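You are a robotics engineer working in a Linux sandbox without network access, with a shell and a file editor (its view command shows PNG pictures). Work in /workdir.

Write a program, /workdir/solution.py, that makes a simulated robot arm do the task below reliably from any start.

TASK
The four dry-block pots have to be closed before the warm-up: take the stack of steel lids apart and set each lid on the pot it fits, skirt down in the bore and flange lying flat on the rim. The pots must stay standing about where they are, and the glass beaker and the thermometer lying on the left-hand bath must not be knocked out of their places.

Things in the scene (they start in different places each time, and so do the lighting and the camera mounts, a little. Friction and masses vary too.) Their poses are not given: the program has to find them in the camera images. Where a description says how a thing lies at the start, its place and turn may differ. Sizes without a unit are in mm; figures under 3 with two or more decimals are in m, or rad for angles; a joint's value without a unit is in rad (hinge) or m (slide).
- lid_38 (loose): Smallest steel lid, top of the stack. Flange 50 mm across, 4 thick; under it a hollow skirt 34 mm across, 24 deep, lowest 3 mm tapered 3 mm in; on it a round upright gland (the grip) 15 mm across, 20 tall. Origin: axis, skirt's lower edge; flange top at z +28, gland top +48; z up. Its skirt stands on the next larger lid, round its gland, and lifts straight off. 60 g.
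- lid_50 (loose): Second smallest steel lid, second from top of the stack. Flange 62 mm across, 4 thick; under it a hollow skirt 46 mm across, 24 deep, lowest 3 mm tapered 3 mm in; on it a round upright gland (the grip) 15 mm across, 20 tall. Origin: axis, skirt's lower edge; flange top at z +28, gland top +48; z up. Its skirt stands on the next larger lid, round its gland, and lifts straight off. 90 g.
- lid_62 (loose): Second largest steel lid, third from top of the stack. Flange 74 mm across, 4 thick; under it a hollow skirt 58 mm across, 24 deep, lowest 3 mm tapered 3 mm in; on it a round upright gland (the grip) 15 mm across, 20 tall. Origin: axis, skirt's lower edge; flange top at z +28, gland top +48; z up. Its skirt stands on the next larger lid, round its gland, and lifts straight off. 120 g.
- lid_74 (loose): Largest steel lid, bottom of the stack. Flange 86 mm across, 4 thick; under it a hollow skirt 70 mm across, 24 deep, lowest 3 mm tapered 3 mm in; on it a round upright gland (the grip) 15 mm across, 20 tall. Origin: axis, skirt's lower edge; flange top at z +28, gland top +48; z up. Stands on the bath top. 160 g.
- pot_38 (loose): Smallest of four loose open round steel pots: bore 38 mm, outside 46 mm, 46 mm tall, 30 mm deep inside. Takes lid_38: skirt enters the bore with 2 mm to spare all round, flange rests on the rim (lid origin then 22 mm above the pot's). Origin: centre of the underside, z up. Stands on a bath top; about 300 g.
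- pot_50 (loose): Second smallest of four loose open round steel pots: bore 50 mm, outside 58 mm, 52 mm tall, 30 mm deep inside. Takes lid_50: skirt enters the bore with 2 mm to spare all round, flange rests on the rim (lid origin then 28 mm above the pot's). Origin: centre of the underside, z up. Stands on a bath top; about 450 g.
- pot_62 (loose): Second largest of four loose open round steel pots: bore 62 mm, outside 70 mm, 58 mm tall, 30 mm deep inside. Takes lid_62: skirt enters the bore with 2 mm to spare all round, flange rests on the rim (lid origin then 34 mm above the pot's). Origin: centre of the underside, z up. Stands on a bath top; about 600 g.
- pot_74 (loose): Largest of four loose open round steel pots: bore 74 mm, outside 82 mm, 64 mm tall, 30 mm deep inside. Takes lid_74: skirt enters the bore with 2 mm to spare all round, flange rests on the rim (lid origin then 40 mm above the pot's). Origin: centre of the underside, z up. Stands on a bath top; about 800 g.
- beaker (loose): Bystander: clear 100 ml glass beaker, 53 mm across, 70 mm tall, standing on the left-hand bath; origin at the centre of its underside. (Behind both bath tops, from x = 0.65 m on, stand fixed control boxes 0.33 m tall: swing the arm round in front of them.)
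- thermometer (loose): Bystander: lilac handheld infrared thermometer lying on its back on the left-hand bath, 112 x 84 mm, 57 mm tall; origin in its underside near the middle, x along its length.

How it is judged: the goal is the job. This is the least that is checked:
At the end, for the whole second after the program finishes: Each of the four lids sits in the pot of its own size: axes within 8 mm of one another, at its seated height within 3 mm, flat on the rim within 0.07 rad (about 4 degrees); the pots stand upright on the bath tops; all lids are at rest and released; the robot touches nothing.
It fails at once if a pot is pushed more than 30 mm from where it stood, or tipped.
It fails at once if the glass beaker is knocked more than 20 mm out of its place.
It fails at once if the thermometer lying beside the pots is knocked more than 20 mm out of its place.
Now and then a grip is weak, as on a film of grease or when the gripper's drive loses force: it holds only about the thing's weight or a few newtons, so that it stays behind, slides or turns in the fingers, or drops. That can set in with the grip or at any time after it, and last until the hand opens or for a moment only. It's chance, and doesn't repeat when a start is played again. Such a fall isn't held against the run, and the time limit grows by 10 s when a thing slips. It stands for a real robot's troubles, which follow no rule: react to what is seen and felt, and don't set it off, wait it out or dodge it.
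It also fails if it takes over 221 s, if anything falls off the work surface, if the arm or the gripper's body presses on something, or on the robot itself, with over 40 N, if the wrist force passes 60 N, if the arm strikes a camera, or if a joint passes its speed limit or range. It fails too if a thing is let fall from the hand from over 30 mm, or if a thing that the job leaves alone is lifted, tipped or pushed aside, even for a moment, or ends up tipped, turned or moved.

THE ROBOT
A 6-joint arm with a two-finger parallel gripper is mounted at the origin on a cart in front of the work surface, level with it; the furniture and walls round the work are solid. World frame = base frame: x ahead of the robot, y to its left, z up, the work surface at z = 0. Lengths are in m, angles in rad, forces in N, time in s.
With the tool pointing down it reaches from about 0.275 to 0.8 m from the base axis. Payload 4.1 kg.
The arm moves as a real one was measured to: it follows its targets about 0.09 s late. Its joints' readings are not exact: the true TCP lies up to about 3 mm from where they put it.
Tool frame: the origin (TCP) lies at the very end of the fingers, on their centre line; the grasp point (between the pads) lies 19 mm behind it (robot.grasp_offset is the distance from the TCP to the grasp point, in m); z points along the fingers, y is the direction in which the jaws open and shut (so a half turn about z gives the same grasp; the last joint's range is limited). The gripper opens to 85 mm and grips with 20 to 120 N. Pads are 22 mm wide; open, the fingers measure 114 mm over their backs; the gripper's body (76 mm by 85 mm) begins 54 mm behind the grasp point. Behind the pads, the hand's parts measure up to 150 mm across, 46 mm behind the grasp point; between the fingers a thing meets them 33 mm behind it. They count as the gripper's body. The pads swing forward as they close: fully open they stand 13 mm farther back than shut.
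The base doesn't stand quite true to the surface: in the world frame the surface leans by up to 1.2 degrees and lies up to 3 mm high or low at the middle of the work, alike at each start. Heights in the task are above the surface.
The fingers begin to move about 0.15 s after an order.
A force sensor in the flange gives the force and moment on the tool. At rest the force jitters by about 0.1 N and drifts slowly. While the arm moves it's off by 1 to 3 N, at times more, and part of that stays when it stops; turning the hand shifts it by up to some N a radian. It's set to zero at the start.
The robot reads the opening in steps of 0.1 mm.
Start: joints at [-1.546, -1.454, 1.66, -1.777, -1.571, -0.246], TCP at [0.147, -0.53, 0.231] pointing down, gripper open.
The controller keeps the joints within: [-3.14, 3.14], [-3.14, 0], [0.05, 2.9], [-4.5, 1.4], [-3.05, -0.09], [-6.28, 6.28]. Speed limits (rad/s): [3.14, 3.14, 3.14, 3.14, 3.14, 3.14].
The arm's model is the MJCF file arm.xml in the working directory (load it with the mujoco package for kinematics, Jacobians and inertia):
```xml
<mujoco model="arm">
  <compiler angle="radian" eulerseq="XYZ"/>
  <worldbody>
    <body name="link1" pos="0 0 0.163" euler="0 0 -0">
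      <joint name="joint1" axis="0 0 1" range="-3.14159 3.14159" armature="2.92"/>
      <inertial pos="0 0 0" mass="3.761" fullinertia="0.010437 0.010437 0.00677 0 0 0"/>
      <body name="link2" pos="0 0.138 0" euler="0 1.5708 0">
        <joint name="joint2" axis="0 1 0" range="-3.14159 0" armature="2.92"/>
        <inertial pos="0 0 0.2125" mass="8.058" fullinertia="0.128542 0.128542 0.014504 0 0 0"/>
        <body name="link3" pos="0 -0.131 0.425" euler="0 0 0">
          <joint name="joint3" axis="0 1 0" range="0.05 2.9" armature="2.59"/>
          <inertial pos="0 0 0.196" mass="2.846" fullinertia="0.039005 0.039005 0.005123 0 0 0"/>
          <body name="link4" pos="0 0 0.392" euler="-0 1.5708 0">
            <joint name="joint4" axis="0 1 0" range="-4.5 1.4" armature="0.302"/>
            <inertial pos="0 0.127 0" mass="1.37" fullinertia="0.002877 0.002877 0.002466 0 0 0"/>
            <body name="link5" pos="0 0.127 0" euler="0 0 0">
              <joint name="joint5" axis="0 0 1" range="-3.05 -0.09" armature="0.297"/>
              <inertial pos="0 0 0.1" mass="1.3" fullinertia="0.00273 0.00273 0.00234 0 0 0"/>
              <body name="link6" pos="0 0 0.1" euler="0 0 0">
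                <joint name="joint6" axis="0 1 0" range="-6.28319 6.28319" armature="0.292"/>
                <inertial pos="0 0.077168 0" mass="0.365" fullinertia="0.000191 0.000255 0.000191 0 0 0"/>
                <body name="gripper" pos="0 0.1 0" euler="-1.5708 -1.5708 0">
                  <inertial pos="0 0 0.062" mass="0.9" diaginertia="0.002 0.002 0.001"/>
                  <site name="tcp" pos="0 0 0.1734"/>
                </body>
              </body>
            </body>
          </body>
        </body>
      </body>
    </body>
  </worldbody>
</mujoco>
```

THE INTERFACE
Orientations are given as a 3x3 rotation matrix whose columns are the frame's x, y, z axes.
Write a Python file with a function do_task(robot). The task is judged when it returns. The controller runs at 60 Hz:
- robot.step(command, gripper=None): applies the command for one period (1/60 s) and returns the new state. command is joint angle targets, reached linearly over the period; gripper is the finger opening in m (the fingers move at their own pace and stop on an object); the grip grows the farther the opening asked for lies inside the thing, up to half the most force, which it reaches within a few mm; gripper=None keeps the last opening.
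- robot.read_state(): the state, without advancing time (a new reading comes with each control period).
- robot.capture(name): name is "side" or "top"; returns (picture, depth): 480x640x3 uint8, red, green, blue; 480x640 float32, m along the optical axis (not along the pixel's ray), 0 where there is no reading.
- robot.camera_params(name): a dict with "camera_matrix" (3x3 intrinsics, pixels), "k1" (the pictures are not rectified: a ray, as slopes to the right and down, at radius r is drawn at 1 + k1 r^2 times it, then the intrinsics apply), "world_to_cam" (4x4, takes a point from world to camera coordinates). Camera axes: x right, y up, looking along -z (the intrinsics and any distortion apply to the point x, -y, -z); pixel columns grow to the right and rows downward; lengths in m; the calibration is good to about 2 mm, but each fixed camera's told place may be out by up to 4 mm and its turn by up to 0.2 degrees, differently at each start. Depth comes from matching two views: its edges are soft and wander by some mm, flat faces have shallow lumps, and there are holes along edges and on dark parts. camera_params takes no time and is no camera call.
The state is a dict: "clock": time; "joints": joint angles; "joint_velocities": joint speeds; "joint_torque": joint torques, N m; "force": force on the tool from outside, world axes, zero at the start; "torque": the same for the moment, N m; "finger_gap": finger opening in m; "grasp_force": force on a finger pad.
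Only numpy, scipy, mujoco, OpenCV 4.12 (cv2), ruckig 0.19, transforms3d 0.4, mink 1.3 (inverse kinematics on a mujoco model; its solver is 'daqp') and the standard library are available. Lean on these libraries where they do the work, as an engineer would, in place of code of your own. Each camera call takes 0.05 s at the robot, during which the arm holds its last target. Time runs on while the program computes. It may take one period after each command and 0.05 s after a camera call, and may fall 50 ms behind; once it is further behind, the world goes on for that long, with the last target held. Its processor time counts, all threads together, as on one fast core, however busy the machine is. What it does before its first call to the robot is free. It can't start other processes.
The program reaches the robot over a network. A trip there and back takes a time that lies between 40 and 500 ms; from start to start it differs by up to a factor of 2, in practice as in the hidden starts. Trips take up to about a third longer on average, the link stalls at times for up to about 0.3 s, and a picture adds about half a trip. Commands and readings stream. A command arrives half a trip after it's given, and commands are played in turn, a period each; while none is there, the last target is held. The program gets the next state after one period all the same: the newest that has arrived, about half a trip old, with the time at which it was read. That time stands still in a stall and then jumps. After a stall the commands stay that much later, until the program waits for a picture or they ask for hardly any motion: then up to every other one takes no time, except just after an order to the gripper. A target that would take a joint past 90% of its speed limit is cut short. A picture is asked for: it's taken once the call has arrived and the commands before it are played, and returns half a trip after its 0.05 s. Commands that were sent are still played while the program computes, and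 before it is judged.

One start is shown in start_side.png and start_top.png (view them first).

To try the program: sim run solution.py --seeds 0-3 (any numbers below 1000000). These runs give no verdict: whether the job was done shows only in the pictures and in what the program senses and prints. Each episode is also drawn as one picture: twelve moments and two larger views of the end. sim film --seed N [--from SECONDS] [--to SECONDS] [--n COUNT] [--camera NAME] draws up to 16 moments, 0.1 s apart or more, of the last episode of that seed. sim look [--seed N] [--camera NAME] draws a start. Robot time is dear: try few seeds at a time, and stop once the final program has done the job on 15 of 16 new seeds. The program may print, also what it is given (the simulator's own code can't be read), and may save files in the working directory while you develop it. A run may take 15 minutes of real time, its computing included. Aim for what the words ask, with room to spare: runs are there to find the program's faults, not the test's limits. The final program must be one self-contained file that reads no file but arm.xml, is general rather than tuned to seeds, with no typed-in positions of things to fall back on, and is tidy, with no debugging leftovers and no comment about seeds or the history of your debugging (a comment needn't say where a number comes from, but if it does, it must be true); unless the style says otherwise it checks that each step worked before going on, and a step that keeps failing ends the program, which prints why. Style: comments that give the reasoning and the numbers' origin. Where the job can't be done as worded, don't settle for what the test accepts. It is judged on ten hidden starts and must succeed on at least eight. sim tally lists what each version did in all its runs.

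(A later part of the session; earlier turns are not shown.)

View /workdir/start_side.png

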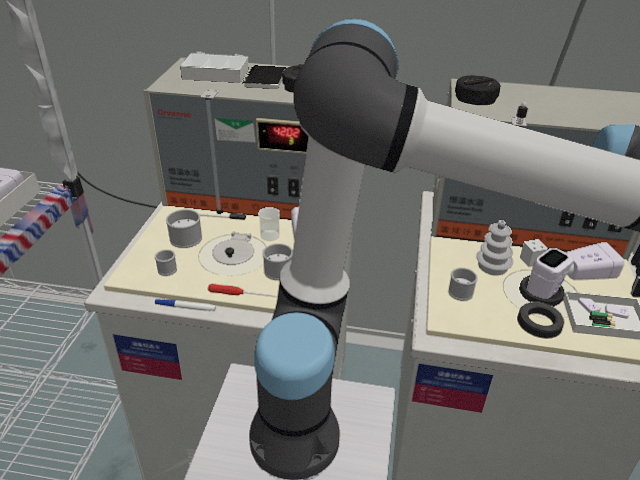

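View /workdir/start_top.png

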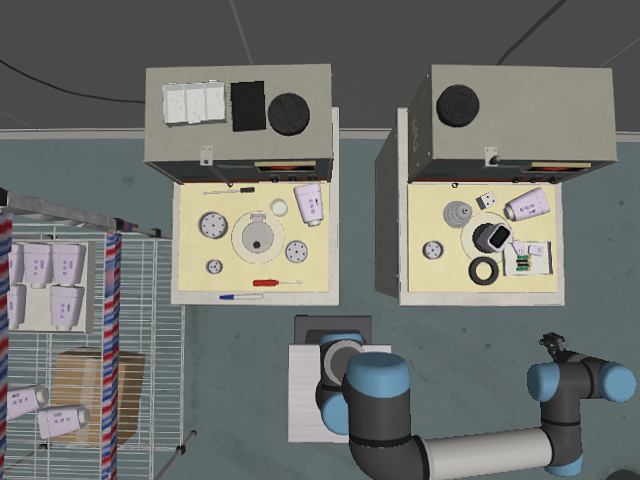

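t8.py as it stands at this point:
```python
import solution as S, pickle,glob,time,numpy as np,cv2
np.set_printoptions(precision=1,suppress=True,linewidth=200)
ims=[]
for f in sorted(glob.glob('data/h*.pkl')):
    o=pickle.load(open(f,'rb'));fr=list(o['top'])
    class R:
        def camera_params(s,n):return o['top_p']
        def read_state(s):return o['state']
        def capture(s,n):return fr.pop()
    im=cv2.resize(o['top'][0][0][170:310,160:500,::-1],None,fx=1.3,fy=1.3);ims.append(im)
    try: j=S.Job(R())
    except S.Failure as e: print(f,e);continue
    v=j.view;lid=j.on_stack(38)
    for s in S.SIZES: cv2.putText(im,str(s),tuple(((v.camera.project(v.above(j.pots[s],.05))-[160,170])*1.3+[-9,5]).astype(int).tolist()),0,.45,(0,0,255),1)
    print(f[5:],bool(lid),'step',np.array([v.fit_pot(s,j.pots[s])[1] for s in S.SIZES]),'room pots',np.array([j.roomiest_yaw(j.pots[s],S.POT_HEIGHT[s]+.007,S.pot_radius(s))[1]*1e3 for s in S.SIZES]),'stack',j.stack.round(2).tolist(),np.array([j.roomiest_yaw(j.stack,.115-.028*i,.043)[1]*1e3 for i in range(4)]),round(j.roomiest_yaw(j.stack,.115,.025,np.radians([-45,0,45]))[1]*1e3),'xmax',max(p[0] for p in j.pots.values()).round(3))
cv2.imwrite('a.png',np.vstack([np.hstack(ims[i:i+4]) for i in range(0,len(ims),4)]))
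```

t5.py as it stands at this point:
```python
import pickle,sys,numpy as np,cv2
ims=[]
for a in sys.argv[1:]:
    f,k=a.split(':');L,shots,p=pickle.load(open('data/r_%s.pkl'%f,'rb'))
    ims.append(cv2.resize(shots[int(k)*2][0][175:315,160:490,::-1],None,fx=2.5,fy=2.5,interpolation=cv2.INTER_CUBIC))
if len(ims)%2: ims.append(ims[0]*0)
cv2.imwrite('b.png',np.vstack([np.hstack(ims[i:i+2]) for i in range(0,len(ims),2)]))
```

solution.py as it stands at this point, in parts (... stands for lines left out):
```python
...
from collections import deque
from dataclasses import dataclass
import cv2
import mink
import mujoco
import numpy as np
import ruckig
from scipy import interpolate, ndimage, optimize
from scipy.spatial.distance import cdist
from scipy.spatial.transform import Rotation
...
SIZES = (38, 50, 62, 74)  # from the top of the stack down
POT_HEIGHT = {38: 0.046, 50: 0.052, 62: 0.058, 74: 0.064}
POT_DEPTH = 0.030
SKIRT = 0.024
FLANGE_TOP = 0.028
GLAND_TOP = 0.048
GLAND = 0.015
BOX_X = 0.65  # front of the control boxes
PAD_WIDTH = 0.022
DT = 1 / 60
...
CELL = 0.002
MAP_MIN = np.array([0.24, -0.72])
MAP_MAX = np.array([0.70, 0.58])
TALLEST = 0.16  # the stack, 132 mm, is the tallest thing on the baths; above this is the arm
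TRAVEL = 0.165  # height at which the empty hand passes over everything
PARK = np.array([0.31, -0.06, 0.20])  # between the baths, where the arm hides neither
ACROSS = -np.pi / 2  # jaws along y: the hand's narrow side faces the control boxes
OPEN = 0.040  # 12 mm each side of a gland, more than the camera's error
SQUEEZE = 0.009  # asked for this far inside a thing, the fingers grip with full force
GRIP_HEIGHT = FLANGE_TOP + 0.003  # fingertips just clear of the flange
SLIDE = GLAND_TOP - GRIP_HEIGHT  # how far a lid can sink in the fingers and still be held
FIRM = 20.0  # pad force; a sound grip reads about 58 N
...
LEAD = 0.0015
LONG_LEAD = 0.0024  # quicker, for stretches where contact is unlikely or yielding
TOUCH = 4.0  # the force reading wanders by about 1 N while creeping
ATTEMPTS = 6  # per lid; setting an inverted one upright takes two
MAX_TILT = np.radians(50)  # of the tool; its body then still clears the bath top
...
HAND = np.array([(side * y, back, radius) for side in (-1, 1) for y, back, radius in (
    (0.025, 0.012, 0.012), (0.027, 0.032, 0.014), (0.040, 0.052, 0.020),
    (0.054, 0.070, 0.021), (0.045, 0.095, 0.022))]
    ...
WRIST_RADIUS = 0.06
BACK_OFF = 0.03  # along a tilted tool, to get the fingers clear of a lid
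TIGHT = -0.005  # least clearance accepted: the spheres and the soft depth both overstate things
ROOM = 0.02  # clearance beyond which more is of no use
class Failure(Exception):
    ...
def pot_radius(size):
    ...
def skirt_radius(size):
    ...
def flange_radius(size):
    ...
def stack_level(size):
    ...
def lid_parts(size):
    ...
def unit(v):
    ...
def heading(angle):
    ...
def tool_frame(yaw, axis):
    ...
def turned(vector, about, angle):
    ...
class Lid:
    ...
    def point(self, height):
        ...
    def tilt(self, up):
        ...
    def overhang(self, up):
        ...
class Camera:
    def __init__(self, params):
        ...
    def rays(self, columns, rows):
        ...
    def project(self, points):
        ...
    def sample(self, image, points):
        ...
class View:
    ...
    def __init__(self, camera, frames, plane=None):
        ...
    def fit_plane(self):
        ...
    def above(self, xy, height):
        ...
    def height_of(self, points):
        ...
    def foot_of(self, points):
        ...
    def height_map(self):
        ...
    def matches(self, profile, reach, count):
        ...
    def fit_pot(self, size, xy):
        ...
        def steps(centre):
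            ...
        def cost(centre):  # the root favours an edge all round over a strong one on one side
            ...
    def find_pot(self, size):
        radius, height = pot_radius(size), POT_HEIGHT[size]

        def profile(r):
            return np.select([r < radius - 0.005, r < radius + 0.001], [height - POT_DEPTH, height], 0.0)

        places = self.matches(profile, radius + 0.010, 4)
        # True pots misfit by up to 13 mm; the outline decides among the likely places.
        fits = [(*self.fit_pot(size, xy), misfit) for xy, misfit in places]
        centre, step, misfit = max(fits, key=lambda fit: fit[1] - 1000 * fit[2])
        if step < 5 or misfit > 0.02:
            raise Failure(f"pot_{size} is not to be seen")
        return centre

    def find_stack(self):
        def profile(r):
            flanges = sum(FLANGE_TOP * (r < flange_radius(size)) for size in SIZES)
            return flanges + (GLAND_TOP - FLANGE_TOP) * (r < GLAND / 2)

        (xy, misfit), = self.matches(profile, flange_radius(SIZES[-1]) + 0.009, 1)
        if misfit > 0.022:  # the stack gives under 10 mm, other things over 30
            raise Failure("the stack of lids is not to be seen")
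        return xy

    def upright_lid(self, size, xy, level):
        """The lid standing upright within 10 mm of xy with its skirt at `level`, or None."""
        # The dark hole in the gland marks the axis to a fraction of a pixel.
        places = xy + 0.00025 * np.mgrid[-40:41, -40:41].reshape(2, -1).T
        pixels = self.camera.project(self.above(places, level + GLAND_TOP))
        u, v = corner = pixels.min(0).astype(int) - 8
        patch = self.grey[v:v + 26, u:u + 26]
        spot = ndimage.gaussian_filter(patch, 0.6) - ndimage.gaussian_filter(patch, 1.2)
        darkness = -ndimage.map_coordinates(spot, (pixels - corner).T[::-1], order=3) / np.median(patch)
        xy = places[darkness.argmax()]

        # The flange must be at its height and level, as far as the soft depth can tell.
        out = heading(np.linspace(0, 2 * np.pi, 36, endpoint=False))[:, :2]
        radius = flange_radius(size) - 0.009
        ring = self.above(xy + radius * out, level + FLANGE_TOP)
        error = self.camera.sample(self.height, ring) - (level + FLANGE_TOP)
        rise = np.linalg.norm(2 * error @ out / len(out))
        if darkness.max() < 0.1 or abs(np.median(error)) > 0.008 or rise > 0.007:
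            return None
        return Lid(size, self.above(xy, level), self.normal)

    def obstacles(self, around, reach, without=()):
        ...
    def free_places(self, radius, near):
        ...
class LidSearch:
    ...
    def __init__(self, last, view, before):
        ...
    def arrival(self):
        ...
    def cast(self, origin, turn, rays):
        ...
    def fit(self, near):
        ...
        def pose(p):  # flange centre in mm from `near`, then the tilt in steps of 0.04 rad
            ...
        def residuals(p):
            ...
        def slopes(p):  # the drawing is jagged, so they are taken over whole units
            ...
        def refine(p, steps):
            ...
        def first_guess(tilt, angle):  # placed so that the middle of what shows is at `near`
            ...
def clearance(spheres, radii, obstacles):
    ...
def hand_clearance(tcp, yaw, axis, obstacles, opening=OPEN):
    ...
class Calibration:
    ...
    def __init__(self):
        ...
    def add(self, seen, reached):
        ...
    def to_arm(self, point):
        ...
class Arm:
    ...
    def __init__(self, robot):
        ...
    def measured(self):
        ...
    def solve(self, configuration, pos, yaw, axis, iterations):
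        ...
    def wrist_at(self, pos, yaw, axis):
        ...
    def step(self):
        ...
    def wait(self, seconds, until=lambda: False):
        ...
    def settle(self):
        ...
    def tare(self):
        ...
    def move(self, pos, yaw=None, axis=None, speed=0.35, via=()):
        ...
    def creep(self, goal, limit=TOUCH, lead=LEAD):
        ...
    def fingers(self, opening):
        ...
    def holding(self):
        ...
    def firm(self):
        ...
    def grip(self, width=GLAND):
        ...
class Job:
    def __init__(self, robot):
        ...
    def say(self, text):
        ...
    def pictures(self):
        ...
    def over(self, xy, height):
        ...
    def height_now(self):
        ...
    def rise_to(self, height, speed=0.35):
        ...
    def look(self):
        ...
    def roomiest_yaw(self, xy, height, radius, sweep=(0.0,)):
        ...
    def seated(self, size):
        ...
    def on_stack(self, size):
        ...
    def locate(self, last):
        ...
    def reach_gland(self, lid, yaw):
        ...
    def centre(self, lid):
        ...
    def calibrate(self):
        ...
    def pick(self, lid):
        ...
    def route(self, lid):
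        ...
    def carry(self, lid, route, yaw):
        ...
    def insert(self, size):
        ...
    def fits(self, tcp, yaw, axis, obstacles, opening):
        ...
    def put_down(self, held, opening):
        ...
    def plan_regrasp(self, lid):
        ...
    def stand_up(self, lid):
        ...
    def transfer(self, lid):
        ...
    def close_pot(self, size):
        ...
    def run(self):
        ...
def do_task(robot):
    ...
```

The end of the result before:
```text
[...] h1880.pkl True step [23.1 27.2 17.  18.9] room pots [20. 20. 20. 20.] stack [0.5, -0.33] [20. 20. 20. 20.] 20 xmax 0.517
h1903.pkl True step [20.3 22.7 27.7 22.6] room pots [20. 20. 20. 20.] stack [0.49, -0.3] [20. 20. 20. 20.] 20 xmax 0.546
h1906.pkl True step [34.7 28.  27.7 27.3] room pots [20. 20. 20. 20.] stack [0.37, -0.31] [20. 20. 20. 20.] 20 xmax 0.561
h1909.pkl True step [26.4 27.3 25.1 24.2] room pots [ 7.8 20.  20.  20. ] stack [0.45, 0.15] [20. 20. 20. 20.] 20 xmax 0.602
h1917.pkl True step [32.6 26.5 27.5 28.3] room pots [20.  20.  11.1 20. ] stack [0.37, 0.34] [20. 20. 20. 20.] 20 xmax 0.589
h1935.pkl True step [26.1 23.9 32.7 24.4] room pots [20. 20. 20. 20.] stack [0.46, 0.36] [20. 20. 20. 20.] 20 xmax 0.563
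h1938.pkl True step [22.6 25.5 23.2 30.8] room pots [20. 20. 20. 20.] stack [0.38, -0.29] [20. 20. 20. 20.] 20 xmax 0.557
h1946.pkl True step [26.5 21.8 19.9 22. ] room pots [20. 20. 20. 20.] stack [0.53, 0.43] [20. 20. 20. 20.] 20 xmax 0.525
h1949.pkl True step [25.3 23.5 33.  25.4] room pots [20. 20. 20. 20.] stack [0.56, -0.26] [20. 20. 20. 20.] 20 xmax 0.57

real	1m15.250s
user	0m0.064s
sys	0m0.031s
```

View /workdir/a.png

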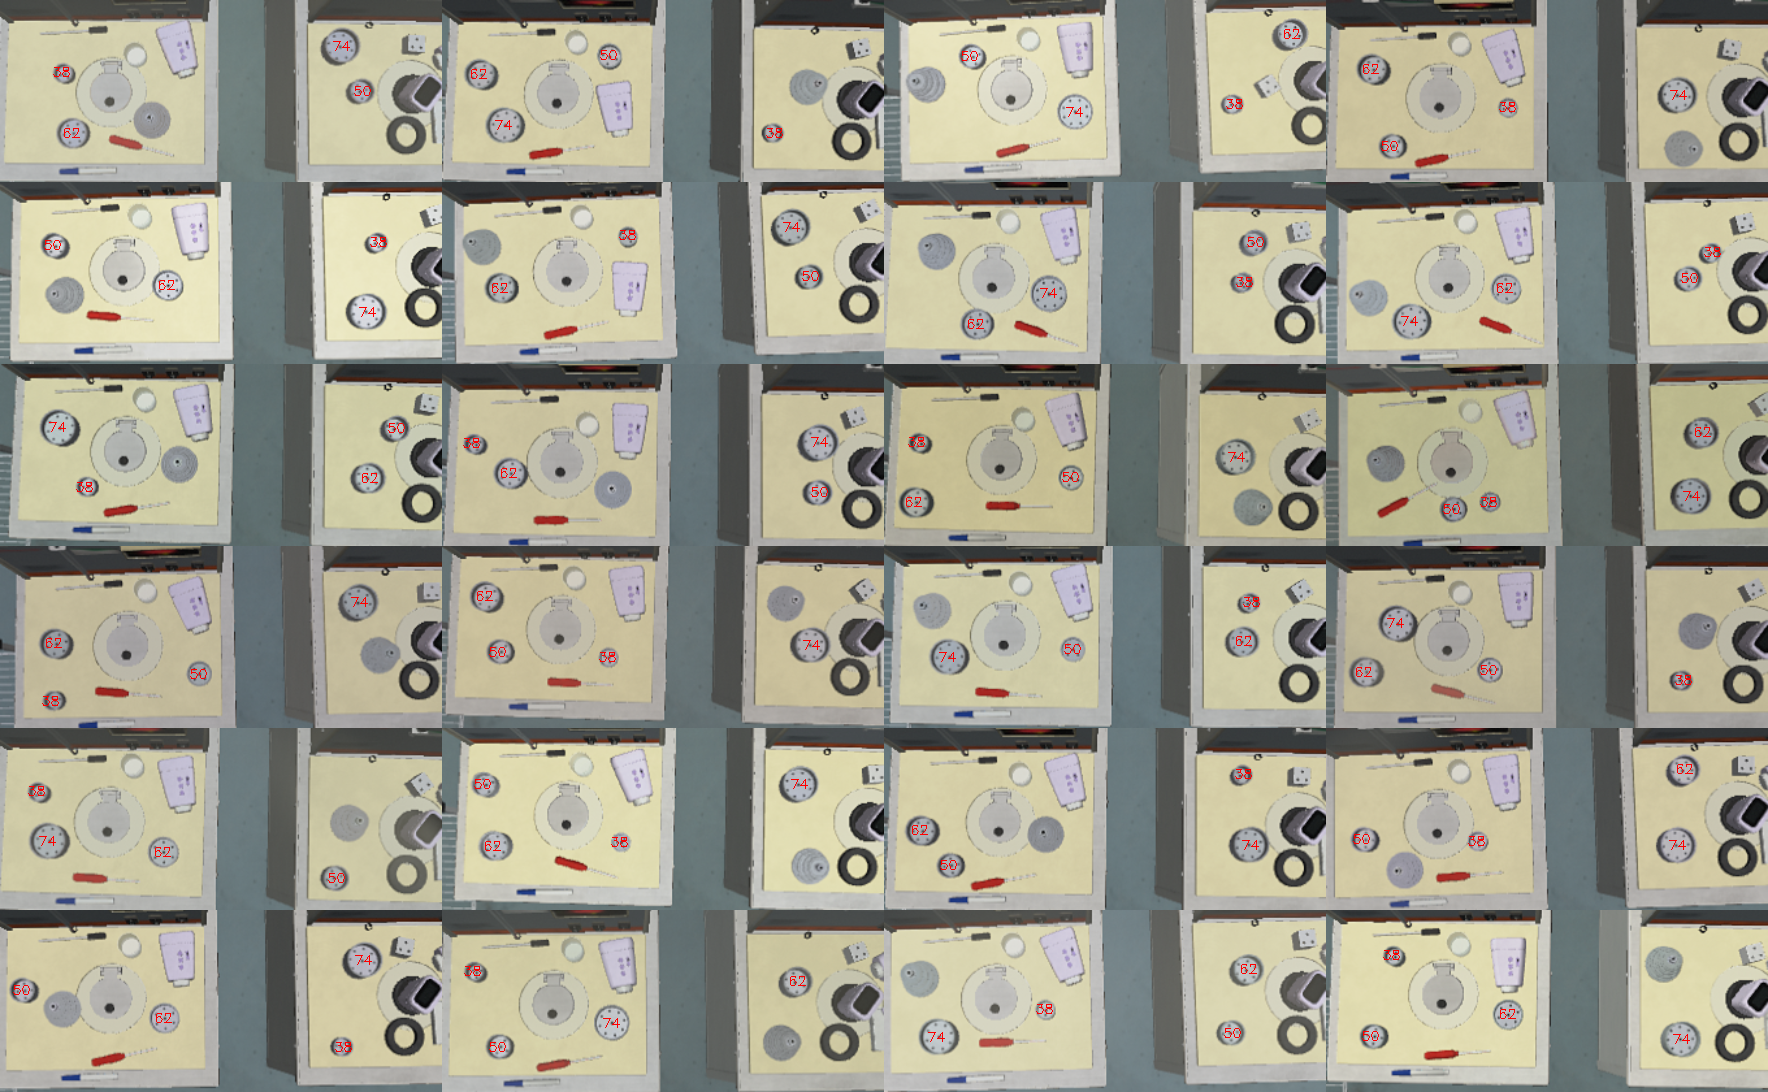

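```bash
cd /workdir; cat > t9.py <<'E'
import pickle,glob,numpy as np,types
src=open('solution.py').read()
src=src.replace("        if darkness.max() <","        REC.append((size,level,darkness.max(),np.median(error),rise))\n        if darkness.max() <")
src=src.replace("        if misfit > 0.022","        ST.append([m for _,m in self.matches(profile, .052, 2)])\n        if misfit > 0.022").replace("        if step < 5 or","        PT.append(misfit)\n        if step < 5 or")
import sys;S=types.ModuleType('S');sys.modules['S']=S;S.REC=[];S.ST=[];S.PT=[];exec(src,S.__dict__)
np.set_printoptions(precision=4,suppress=True)
def mk(p,fr,q):
    class R:
        def camera_params(s,n):return p
        def read_state(s):return dict(joints=q)
        def capture(s,n):return fr.pop()
    return S.Job(R())
for f in glob.glob('data/h*.pkl'):
    o=pickle.load(open(f,'rb'));mk(o['top_p'],list(o['top']),o['state']['joints']).on_stack(38)
A=np.array(S.REC);print('stack38',A.min(0),A.max(0));print(np.min(S.ST,0),np.max(S.ST,0),max(S.PT));S.REC.clear()
for f in ('1172','1174','1176','1177','1315'):
    L,sh,p=pickle.load(open('data/r_%s.pkl'%f,'rb'));j=mk(p,sh[:2],L[0,7:13]);j.view=S.View(j.camera,sh[-2:],j.view.plane)
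    print([bool(j.seated(s)) for s in S.SIZES])
A=np.array(S.REC);print('seated',A.min(0),A.max(0))
E
python t9.py; sed -n 1,75p solution.py; sed -n '/^class Job/,$p' solution.py
```

```text
stack38 [38.      0.084   0.1876 -0.002   0.0002] [38.      0.084   0.451   0.0018  0.0039]
[0.0071 0.0303] [0.0124 0.035 ] 0.013979391
[True, True, True, True]
[True, True, True, True]
[True, True, True, True]
[True, True, True, True]
[True, True, True, True]
seated [38.      0.022   0.2141 -0.0023  0.0004] [74.      0.04    0.4245  0.0013  0.0029]
"""Close the four dry-block pots with the lids from the stack.

The top camera finds pots and lids to about a millimetre relative to one
another, but its frame and the arm's differ by more than the 5 mm that a skirt
forgives (2 mm of play and 3 mm of taper). So the first lid is centred in the
fingers and then looked at, which measures that difference, and each seated lid
refines it. Heights are found by touch. After each step the camera checks where
the lid really is, and a lid that slipped is fetched from wherever it came to rest.

Metres, radians, newtons and seconds; a "size" is a pot's bore in millimetres.
"""
from collections import deque
from dataclasses import dataclass

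import cv2
import mink
import mujoco
import numpy as np
import ruckig
from scipy import interpolate, ndimage, optimize
from scipy.spatial.distance import cdist
from scipy.spatial.transform import Rotation

# Dimensions from the task. A lid's heights count from its skirt's lower edge.
SIZES = (38, 50, 62, 74)  # from the top of the stack down
POT_HEIGHT = {38: 0.046, 50: 0.052, 62: 0.058, 74: 0.064}
POT_DEPTH = 0.030
SKIRT = 0.024
FLANGE_TOP = 0.028
GLAND_TOP = 0.048
GLAND = 0.015
BOX_X = 0.65  # front of the control boxes
PAD_WIDTH = 0.022
DT = 1 / 60

# The height map covers both baths and the front of the control boxes.
CELL = 0.002
MAP_MIN = np.array([0.24, -0.72])
MAP_MAX = np.array([0.70, 0.58])
TALLEST = 0.16  # the stack, 132 mm, is the tallest thing on the baths; above this is the arm

TRAVEL = 0.165  # height at which the empty hand passes over everything
PARK = np.array([0.31, -0.06, 0.20])  # between the baths, where the arm hides neither
ACROSS = -np.pi / 2  # jaws along y: the hand's narrow side faces the control boxes

OPEN = 0.040  # 12 mm each side of a gland, more than the camera's error
SQUEEZE = 0.009  # asked for this far inside a thing, the fingers grip with full force
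GRIP_HEIGHT = FLANGE_TOP + 0.003  # fingertips just clear of the flange
SLIDE = GLAND_TOP - GRIP_HEIGHT  # how far a lid can sink in the fingers and still be held
FIRM = 20.0  # pad force; a sound grip reads about 58 N

# Contact measured up to 20 N/mm, so a target that leads the last reading by no
# more than LEAD presses with at most 30 N, however late the readings come.
LEAD = 0.0015
LONG_LEAD = 0.0024  # quicker, for stretches where contact is unlikely or yielding
TOUCH = 4.0  # the force reading wanders by about 1 N while creeping
ATTEMPTS = 6  # per lid; setting an inverted one upright takes two
MAX_TILT = np.radians(50)  # of the tool; its body then still clears the bath top

# The half-open hand and the wrist as spheres: along the jaws, behind the TCP, radius.
HAND = np.array([(side * y, back, radius) for side in (-1, 1) for y, back, radius in (
    (0.025, 0.012, 0.012), (0.027, 0.032, 0.014), (0.040, 0.052, 0.020),
    (0.054, 0.070, 0.021), (0.045, 0.095, 0.022))]
    + [(0, 0.110, 0.045), (0, 0.155, 0.045), (0, 0.200, 0.045)])
WRIST_RADIUS = 0.06
BACK_OFF = 0.03  # along a tilted tool, to get the fingers clear of a lid
TIGHT = -0.005  # least clearance accepted: the spheres and the soft depth both overstate things
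ROOM = 0.02  # clearance beyond which more is of no use


class Failure(Exception):
    """A step that cannot be made to work; the message says why."""


def pot_radius(size):
class Job:
    def __init__(self, robot):
        self.robot = robot
        self.camera = Camera(robot.camera_params("top"))
        self.arm = Arm(robot)
        self.calibration = Calibration()
        self.view = self.before = View(self.camera, self.pictures())
        self.up = self.view.normal
        self.pots = {size: self.view.find_pot(size) for size in SIZES}
        self.stack = self.view.find_stack()

    def say(self, text):
        print(f"{self.arm.state['clock']:6.1f} s  {text}")

    def pictures(self):
        return [self.robot.capture("top") for _ in range(2)]

    def over(self, xy, height):
        """The arm's target for a height over a place that the camera saw."""
        return self.calibration.to_arm(self.view.above(xy, height))

    def height_now(self):
        return self.view.height_of(self.arm.pos) - self.calibration.rise

    def rise_to(self, height, speed=0.35):
        self.arm.move(self.arm.pos + (height - self.height_now()) * self.up, speed=speed)

    def look(self):
        """Take the hand out of the way and look again."""
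        if self.height_now() < TRAVEL:
            self.rise_to(TRAVEL)
        self.arm.move(PARK, ACROSS, self.up, speed=0.45)
        self.arm.settle()
        self.before, self.view = self.view, View(self.camera, self.pictures(), self.view.plane)

    def roomiest_yaw(self, xy, height, radius, sweep=(0.0,)):
        """The jaws' direction, and its clearance, for work on a thing of this radius.

        The hand may be going to turn by the angles in `sweep`. Among
        directions with room enough, the one nearest to ACROSS wins.
        """
        obstacles = self.view.obstacles(xy, 0.14, [(xy, radius + 0.010)])
        tcp = self.view.above(xy, height)
        options = [(yaw, min(hand_clearance(tcp, yaw + turn, self.up, obstacles) for turn in sweep))
                   for yaw in ACROSS + np.radians(np.arange(-90, 91, 15))]
        return max(options, key=lambda option: option[1] - 0.002 * abs(option[0] - ACROSS))

    # Finding a lid

    def seated(self, size):
        """The lid, if the camera sees it lying in its pot."""
        lid = self.view.upright_lid(size, self.pots[size], POT_HEIGHT[size] - SKIRT)
        # 2 mm of play, and the taper may have drawn the pot 3 mm towards the lid.
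        if lid and np.linalg.norm(self.view.foot_of(lid.origin) - self.pots[size]) < 0.007:
            return lid
        return None

    def on_stack(self, size):
        """The lid, if the camera sees it on top of the stack."""
        lid = self.view.upright_lid(size, self.stack, stack_level(size))
        if lid:
            lid.on_stack = True
            self.stack = self.view.foot_of(lid.origin)
        return lid

    def locate(self, last):
        """Find a lid, given how it lay in the view before."""
        size = last.size
        lid = self.on_stack(size)
        if lid:
            return lid
        search = LidSearch(last, self.view, self.before)
        lid = search.fit(search.arrival())
        xy = self.view.foot_of(lid.point(FLANGE_TOP))
        if lid.tilt(self.up) < np.radians(25):
            # Depth is a poor judge of small tilts; the gland's hole over the flange's centre is a good one.
            level = self.view.height_of(lid.point(FLANGE_TOP)) - FLANGE_TOP
            upright = self.view.upright_lid(size, xy, level)
            if upright and np.linalg.norm(self.view.foot_of(upright.origin) - xy) < 0.003:
                lid = upright
        self.say(f"lid_{size} lies at {xy.round(3)}, tilted by {np.degrees(lid.tilt(self.up)):.0f} degrees")
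        return lid

    # Picking up

    def reach_gland(self, lid, yaw):
        """Feel for the top of an upright lid's gland, then put the open fingers round it."""
        arm = self.arm
        xy, top = self.view.foot_of(lid.origin), self.view.height_of(lid.point(GLAND_TOP))
        # Until the camera's heights are tied to the arm's they can be 10 mm out.
        margin = 0.004 if lid.on_stack and self.calibration.places else 0.012
        arm.opening = 0.0
        arm.move(self.over(xy, TRAVEL), yaw, self.up, speed=0.45)
        arm.move(self.over(xy, top + margin), speed=0.2)
        arm.tare()
        if not arm.creep(self.over(xy, top - 0.015)):
            return False
        if lid.on_stack:
            self.calibration.rise += self.height_now() - top
        contact = arm.pos
        arm.move(contact + 0.003 * self.up)
        arm.fingers(OPEN)
        arm.move(contact - (GLAND_TOP - GRIP_HEIGHT) * self.up, speed=0.05)
        return True

    def centre(self, lid):
        """Pinch the gland from two sides, which leaves it on the hand's axis; True if done."""
        xy, height = self.view.foot_of(lid.origin), self.view.height_of(lid.point(GRIP_HEIGHT))
        sweep = np.radians([-45, 0, 45])
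        yaw, _ = self.roomiest_yaw(xy, height, flange_radius(lid.size), sweep)
        if not self.reach_gland(lid, yaw + sweep[0]):
            return False
        for turn in sweep[[0, -1]]:
            self.arm.move(self.arm.pos, yaw + turn)
            if not self.arm.grip():
                return False
            self.arm.fingers(OPEN)
        return True

    def calibrate(self):
        """Measure the camera's offset on the top lid, once the fingers have centred it."""
        size = SIZES[0]
        for _ in range(ATTEMPTS):
            lid = self.on_stack(size)
            if lid is None:
                raise Failure(f"lid_{size} is not standing on top of the stack")
            centred = self.centre(lid)
            reached = self.arm.pos
            self.look()
            lid = self.on_stack(size)
            if centred and lid:
                self.calibration.add(lid.point(GRIP_HEIGHT), reached)
                self.say(f"camera to arm: {(1000 * (reached - lid.point(GRIP_HEIGHT))).round(1)} mm")
                return
        raise Failure("could not centre the top lid in the fingers")

    def pick(self, lid):
        """Grip an upright lid; True if it is held."""
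        xy, height = self.view.foot_of(lid.origin), self.view.height_of(lid.point(GRIP_HEIGHT))
        radius = flange_radius(SIZES[-1] if lid.on_stack else lid.size)
        yaw, room = self.roomiest_yaw(xy, height, radius)
        if room < TIGHT:
            raise Failure(f"there is no room for the hand at lid_{lid.size}")
        return self.reach_gland(lid, yaw) and self.arm.grip()

    # Carrying

    def route(self, lid):
        """Plan the skirt's way from a lid to its pot, as places and heights.

        A lid may drop at any time, and tumbles if it falls far or onto
        something. So it goes low and, where it can, round other things.
        """
        size, start, goal = lid.size, self.view.foot_of(lid.origin), self.pots[lid.size]
        distance, radius = np.linalg.norm(goal - start), flange_radius(size)
        things = self.view.obstacles((start + goal) / 2, distance / 2 + 0.2, [(start, radius + 0.008)])[::2]
        things = things[(things[:, 2] < TALLEST) & (things[:, 0] < BOX_X - 0.015)]
        tops, feet = self.view.height_of(things), self.view.foot_of(things)
        s = np.linspace(0, 1, int(distance / 0.006) + 3)[:, None]
        aside = heading(np.arctan2(*(goal - start)[::-1]) + np.pi / 2)[:2]
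        options = []
        for sway in np.linspace(-1, 1, 13) * min(0.12, distance / 2):
            path = start + s * (goal - start) + 4 * s * (1 - s) * sway * aside
            # No nearer to the boxes or to the baths' front edge than the ends are anyway.
            if (path[:, 0].max() > max(start[0], goal[0], BOX_X - 0.11) + 1e-6
                    or path[:, 0].min() < min(start[0], goal[0], 0.36) - 1e-6):
                continue
            apart = cdist(path, feet)
            under = np.max(tops * (apart < radius + 0.015), 1, initial=0.008)
            # The knuckles, 75 mm to each side, are over 60 mm higher than the skirt's edge.
            beside = np.max(tops * (apart < 0.085), 1, initial=0) - 0.060
            along = np.r_[0, np.cumsum(np.linalg.norm(np.diff(path, axis=0), axis=1))]
            options.append((along[-1] * (0.012 + under.mean()), path, along, np.maximum(under, beside)))
        _, path, along, floor = min(options, key=lambda option: option[0])

        # The lid hides what it stands round or in: the next gland of the stack, or a pot.
        hidden = self.view.height_of(lid.origin) + (GLAND_TOP - FLANGE_TOP if lid.on_stack else POT_DEPTH)
        floor = np.maximum(floor, hidden * (along < 2 * radius))
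        floor = np.maximum(floor, POT_HEIGHT[size] * (along > along[-1] - 2 * radius - 0.010))
        # Round each step off to a 50 mm radius, beginning 15 mm away from it.
        away = np.maximum(abs(along[:, None] - along) - 0.015, 0)
        floor = ndimage.gaussian_filter1d(np.max(floor - away**2 / 0.1, 1), 2, mode="nearest")
        return path, floor + SLIDE + 0.008

    def carry(self, lid, route, yaw):
        """Lift a gripped lid and take it over its pot; True if it is still held there."""
        arm, (path, level) = self.arm, route
        points = [self.over(xy, height) for xy, height in zip(path, level + GRIP_HEIGHT)]
        gripped_at = arm.pos
        arm.move(points[0], speed=0.2)
        arm.settle()
        if arm.holding() and not arm.firm():
            self.say(f"the grip on lid_{lid.size} went weak: putting it back")
            arm.move(gripped_at + (SLIDE + 0.003) * self.up, speed=0.1)
            arm.tare()
            arm.creep(gripped_at, lead=LONG_LEAD)
            return False
        if arm.holding():
            arm.move(points[-1], yaw, via=points[1:-1], speed=0.3)
        return arm.holding()

    def insert(self, size):
        """Lower the held lid into its pot; True if it came to rest there."""
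        arm, pot = self.arm, self.pots[size]
        rim = POT_HEIGHT[size] + GRIP_HEIGHT  # TCP height with the skirt's edge level with the rim
        seat = rim - SKIRT
        # The lid may have sunk in the fingers unnoticed, so all the rest of the way is felt.
        arm.move(self.over(pot, rim + SLIDE + 0.003), speed=0.2)
        arm.tare()
        if arm.holding():
            arm.creep(self.over(pot, rim + 0.003), lead=LONG_LEAD)
        aim, pushed = pot, None
        for k in range(7):
            if not arm.holding():
                return False
            # Twice the touch force lets the taper draw a pot the last millimetres.
            if not arm.creep(self.over(aim, seat + SLIDE), limit=2 * TOUCH):
                return arm.creep(self.over(aim, seat - 0.008)) and arm.holding()
            # On the rim or the taper: try round about, first where the contact pushed the lid.
            self.say(f"lid_{size} met the rim")
            if pushed is None:
                force = np.mean(arm.forces, 0) - arm.zero
                pushed = np.arctan2(force[1], force[0])
            aim = pot + 0.005 * heading(pushed + np.radians([0, 180, 60, -60, 120, -120, 0][k]))[:2]
            clear = self.height_now() + 0.004
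            self.rise_to(clear)
            arm.move(self.over(aim, clear))
            arm.tare()
        return False

    # Setting a fallen lid upright

    def fits(self, tcp, yaw, axis, obstacles, opening):
        """Whether there is room for the hand and the wrist at a pose, and for backing out of it."""
        if hand_clearance(tcp, yaw, axis, obstacles, opening) < TIGHT:
            return False
        wrist = self.arm.wrist_at(tcp, yaw, axis)
        if wrist is None:
            return False
        wrist = np.r_[wrist, wrist + BACK_OFF * axis]
        on_map = np.all((wrist[:, 1] > MAP_MIN[1]) & (wrist[:, 1] < MAP_MAX[1]))
        return on_map and clearance(wrist, np.full(len(wrist), WRIST_RADIUS), obstacles) > 0

    def put_down(self, held, opening):
        """Put a lid, given in the tool's frame, on bare bath top, as upright as the tool can tilt it."""
        arm = self.arm
        tilt = np.clip(np.arctan2(held.axis[0], -held.axis[2]), -MAX_TILT, MAX_TILT)
        for xy in self.view.free_places(flange_radius(held.size), arm.pos[:2]):
            obstacles = self.view.obstacles(xy, 0.4)
            for yaw in ACROSS + np.radians([0, 45, -45, 90, -90, 135, -135, 180]):
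                axis = turned(self.up, heading(yaw), tilt)
                frame = tool_frame(yaw, axis)
                lid = Lid(held.size, frame @ held.origin, frame @ held.axis)
                tcp = self.view.above(xy, lid.overhang(self.up)) - lid.origin
                if not self.fits(tcp, yaw, axis, obstacles, opening):
                    continue
                tcp = self.calibration.to_arm(tcp)
                high = TRAVEL + flange_radius(held.size)
                self.rise_to(high, speed=0.2)
                arm.move(tcp + (high - self.view.height_of(tcp)) * self.up, yaw, axis)
                arm.move(tcp + SLIDE * self.up, speed=0.25)
                arm.tare()
                arm.creep(tcp - 0.012 * self.up)
                arm.fingers(opening)
                arm.move(arm.pos + BACK_OFF * axis, speed=0.1)
                return
        raise Failure(f"there is no free place to put lid_{held.size} down")

    def plan_regrasp(self, lid):
        """A grip on a tilted lid: TCP, yaw, tool axis, width gripped and opening.

        The jaws lie along the line the lid is tilted about, so the tool can be at any
        angle to it. The nearer it is to the lid's axis, the farther it can right the lid.
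        """
        tilt = lid.tilt(self.up)
        hinge = unit(np.cross(self.up, lid.axis))
        yaw = np.arctan2(hinge[1], hinge[0]) % np.pi - np.pi
        if tilt < np.radians(100):
            face, stub, width = lid.point(FLANGE_TOP), lid.axis, GLAND
            most = min(tilt, MAX_TILT)
        else:  # the gland is underneath, so take the skirt
            face, stub, width = lid.point(SKIRT), -lid.axis, 2 * skirt_radius(lid.size)
            most = min(tilt - np.pi / 2, MAX_TILT)
        opening = min(width + OPEN - GLAND, 0.085)
        xy = self.view.foot_of(lid.point(FLANGE_TOP))
        obstacles = self.view.obstacles(xy, 0.4, [(xy, flange_radius(lid.size) + 0.012)])
        for lean in np.arange(most, most - np.radians(65), -np.radians(10)):
            axis = turned(self.up, hinge, lean)
            # The pads cross the stub 15 mm from the flange, and their corners stay 4 mm clear of it.
            spare = 0.011 - PAD_WIDTH / 2 * np.linalg.norm(np.cross(axis, stub))
            past = min((spare + 0.001) / max(axis @ stub, 0.1), 0.010)
            tcp = face + 0.015 * stub - past * axis
            if axis @ stub > -0.01 and abs(lean) <= MAX_TILT and self.fits(tcp, yaw, axis, obstacles, opening):
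                return tcp, yaw, axis, width, opening
        raise Failure(f"there is no room for the hand at the fallen lid_{lid.size}")

    def stand_up(self, lid):
        """Pick a tilted lid up and put it down upright, or on its side if it lay inverted."""
        arm = self.arm
        tcp, yaw, axis, width, opening = self.plan_regrasp(lid)
        frame = tool_frame(yaw, axis)
        held = Lid(lid.size, (lid.origin - tcp) @ frame, lid.axis @ frame)
        tcp = self.calibration.to_arm(tcp)
        ready = tcp + BACK_OFF * axis
        arm.opening = opening
        arm.move(ready + (TRAVEL - self.view.height_of(ready)) * self.up, yaw, axis)
        arm.move(ready, speed=0.2)
        arm.tare()
        if arm.creep(tcp, lead=LONG_LEAD):
            arm.move(arm.pos + 0.002 * axis)
        if arm.grip(width):
            # Partly along its own axis, in case it is cocked in a pot or round a gland.
            arm.move(arm.pos + 0.02 * unit(axis + self.up), speed=0.05)
            self.put_down(held, opening)
        else:
            arm.move(ready, speed=0.1)

    # The whole

    def transfer(self, lid):
        """Take an upright lid to its pot; returns where the TCP seated it, or None."""
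        size, pot = lid.size, self.pots[lid.size]
        # Planned beforehand, so that the lid does not wait in the hand.
        route = self.route(lid)
        yaw, room = self.roomiest_yaw(pot, POT_HEIGHT[size] - SKIRT + GRIP_HEIGHT, pot_radius(size))
        if room < TIGHT:
            raise Failure(f"there is no room for the hand at pot_{size}")
        if not self.pick(lid):
            self.say(f"got no hold of lid_{size}")
            return None
        seated_at = None
        if self.carry(lid, route, yaw):
            if self.insert(size):
                seated_at = self.arm.pos
            elif self.arm.holding():
                self.put_down(Lid(size, np.array([0, 0, GRIP_HEIGHT]), np.array([0, 0, -1.0])), OPEN)
        if not self.arm.holding():
            self.say(f"lid_{size} is no longer in the hand")
        self.arm.fingers(OPEN)
        return seated_at

    def close_pot(self, size):
        lid = Lid(size, self.view.above(self.stack, stack_level(size)), self.up)
        for _ in range(ATTEMPTS):
            lid = self.locate(lid)
            centre, step = self.view.fit_pot(size, self.pots[size])
            if step > 5:  # an earlier try may have shifted the pot
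                self.pots[size] = centre
            seated_at = None
            if lid.tilt(self.up) > np.radians(8):
                self.stand_up(lid)
            else:
                seated_at = self.transfer(lid)
            self.look()
            seated = self.seated(size)
            if seated:
                if seated_at is not None and lid.on_stack:
                    self.calibration.add(seated.point(GRIP_HEIGHT), seated_at)
                self.pots[size] = self.view.foot_of(seated.origin)
                self.say(f"lid_{size} is seated")
                return
        raise Failure(f"lid_{size} is not in its pot after {ATTEMPTS} tries")

    def run(self):
        # Round the front of the right-hand bath, clear of the base.
        self.arm.move([PARK[0], -0.30, self.arm.pos[2]], ACROSS, self.up, speed=0.45)
        self.calibrate()
        for size in SIZES:
            self.close_pot(size)
        for size in SIZES:
            if not self.seated(size):
                raise Failure(f"lid_{size} no longer lies in its pot")
        self.say("all four pots are closed")


def do_task(robot):
    try:
        Job(robot).run()
    except Failure as failure:
        print(f"Stopped: {failure}")
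```

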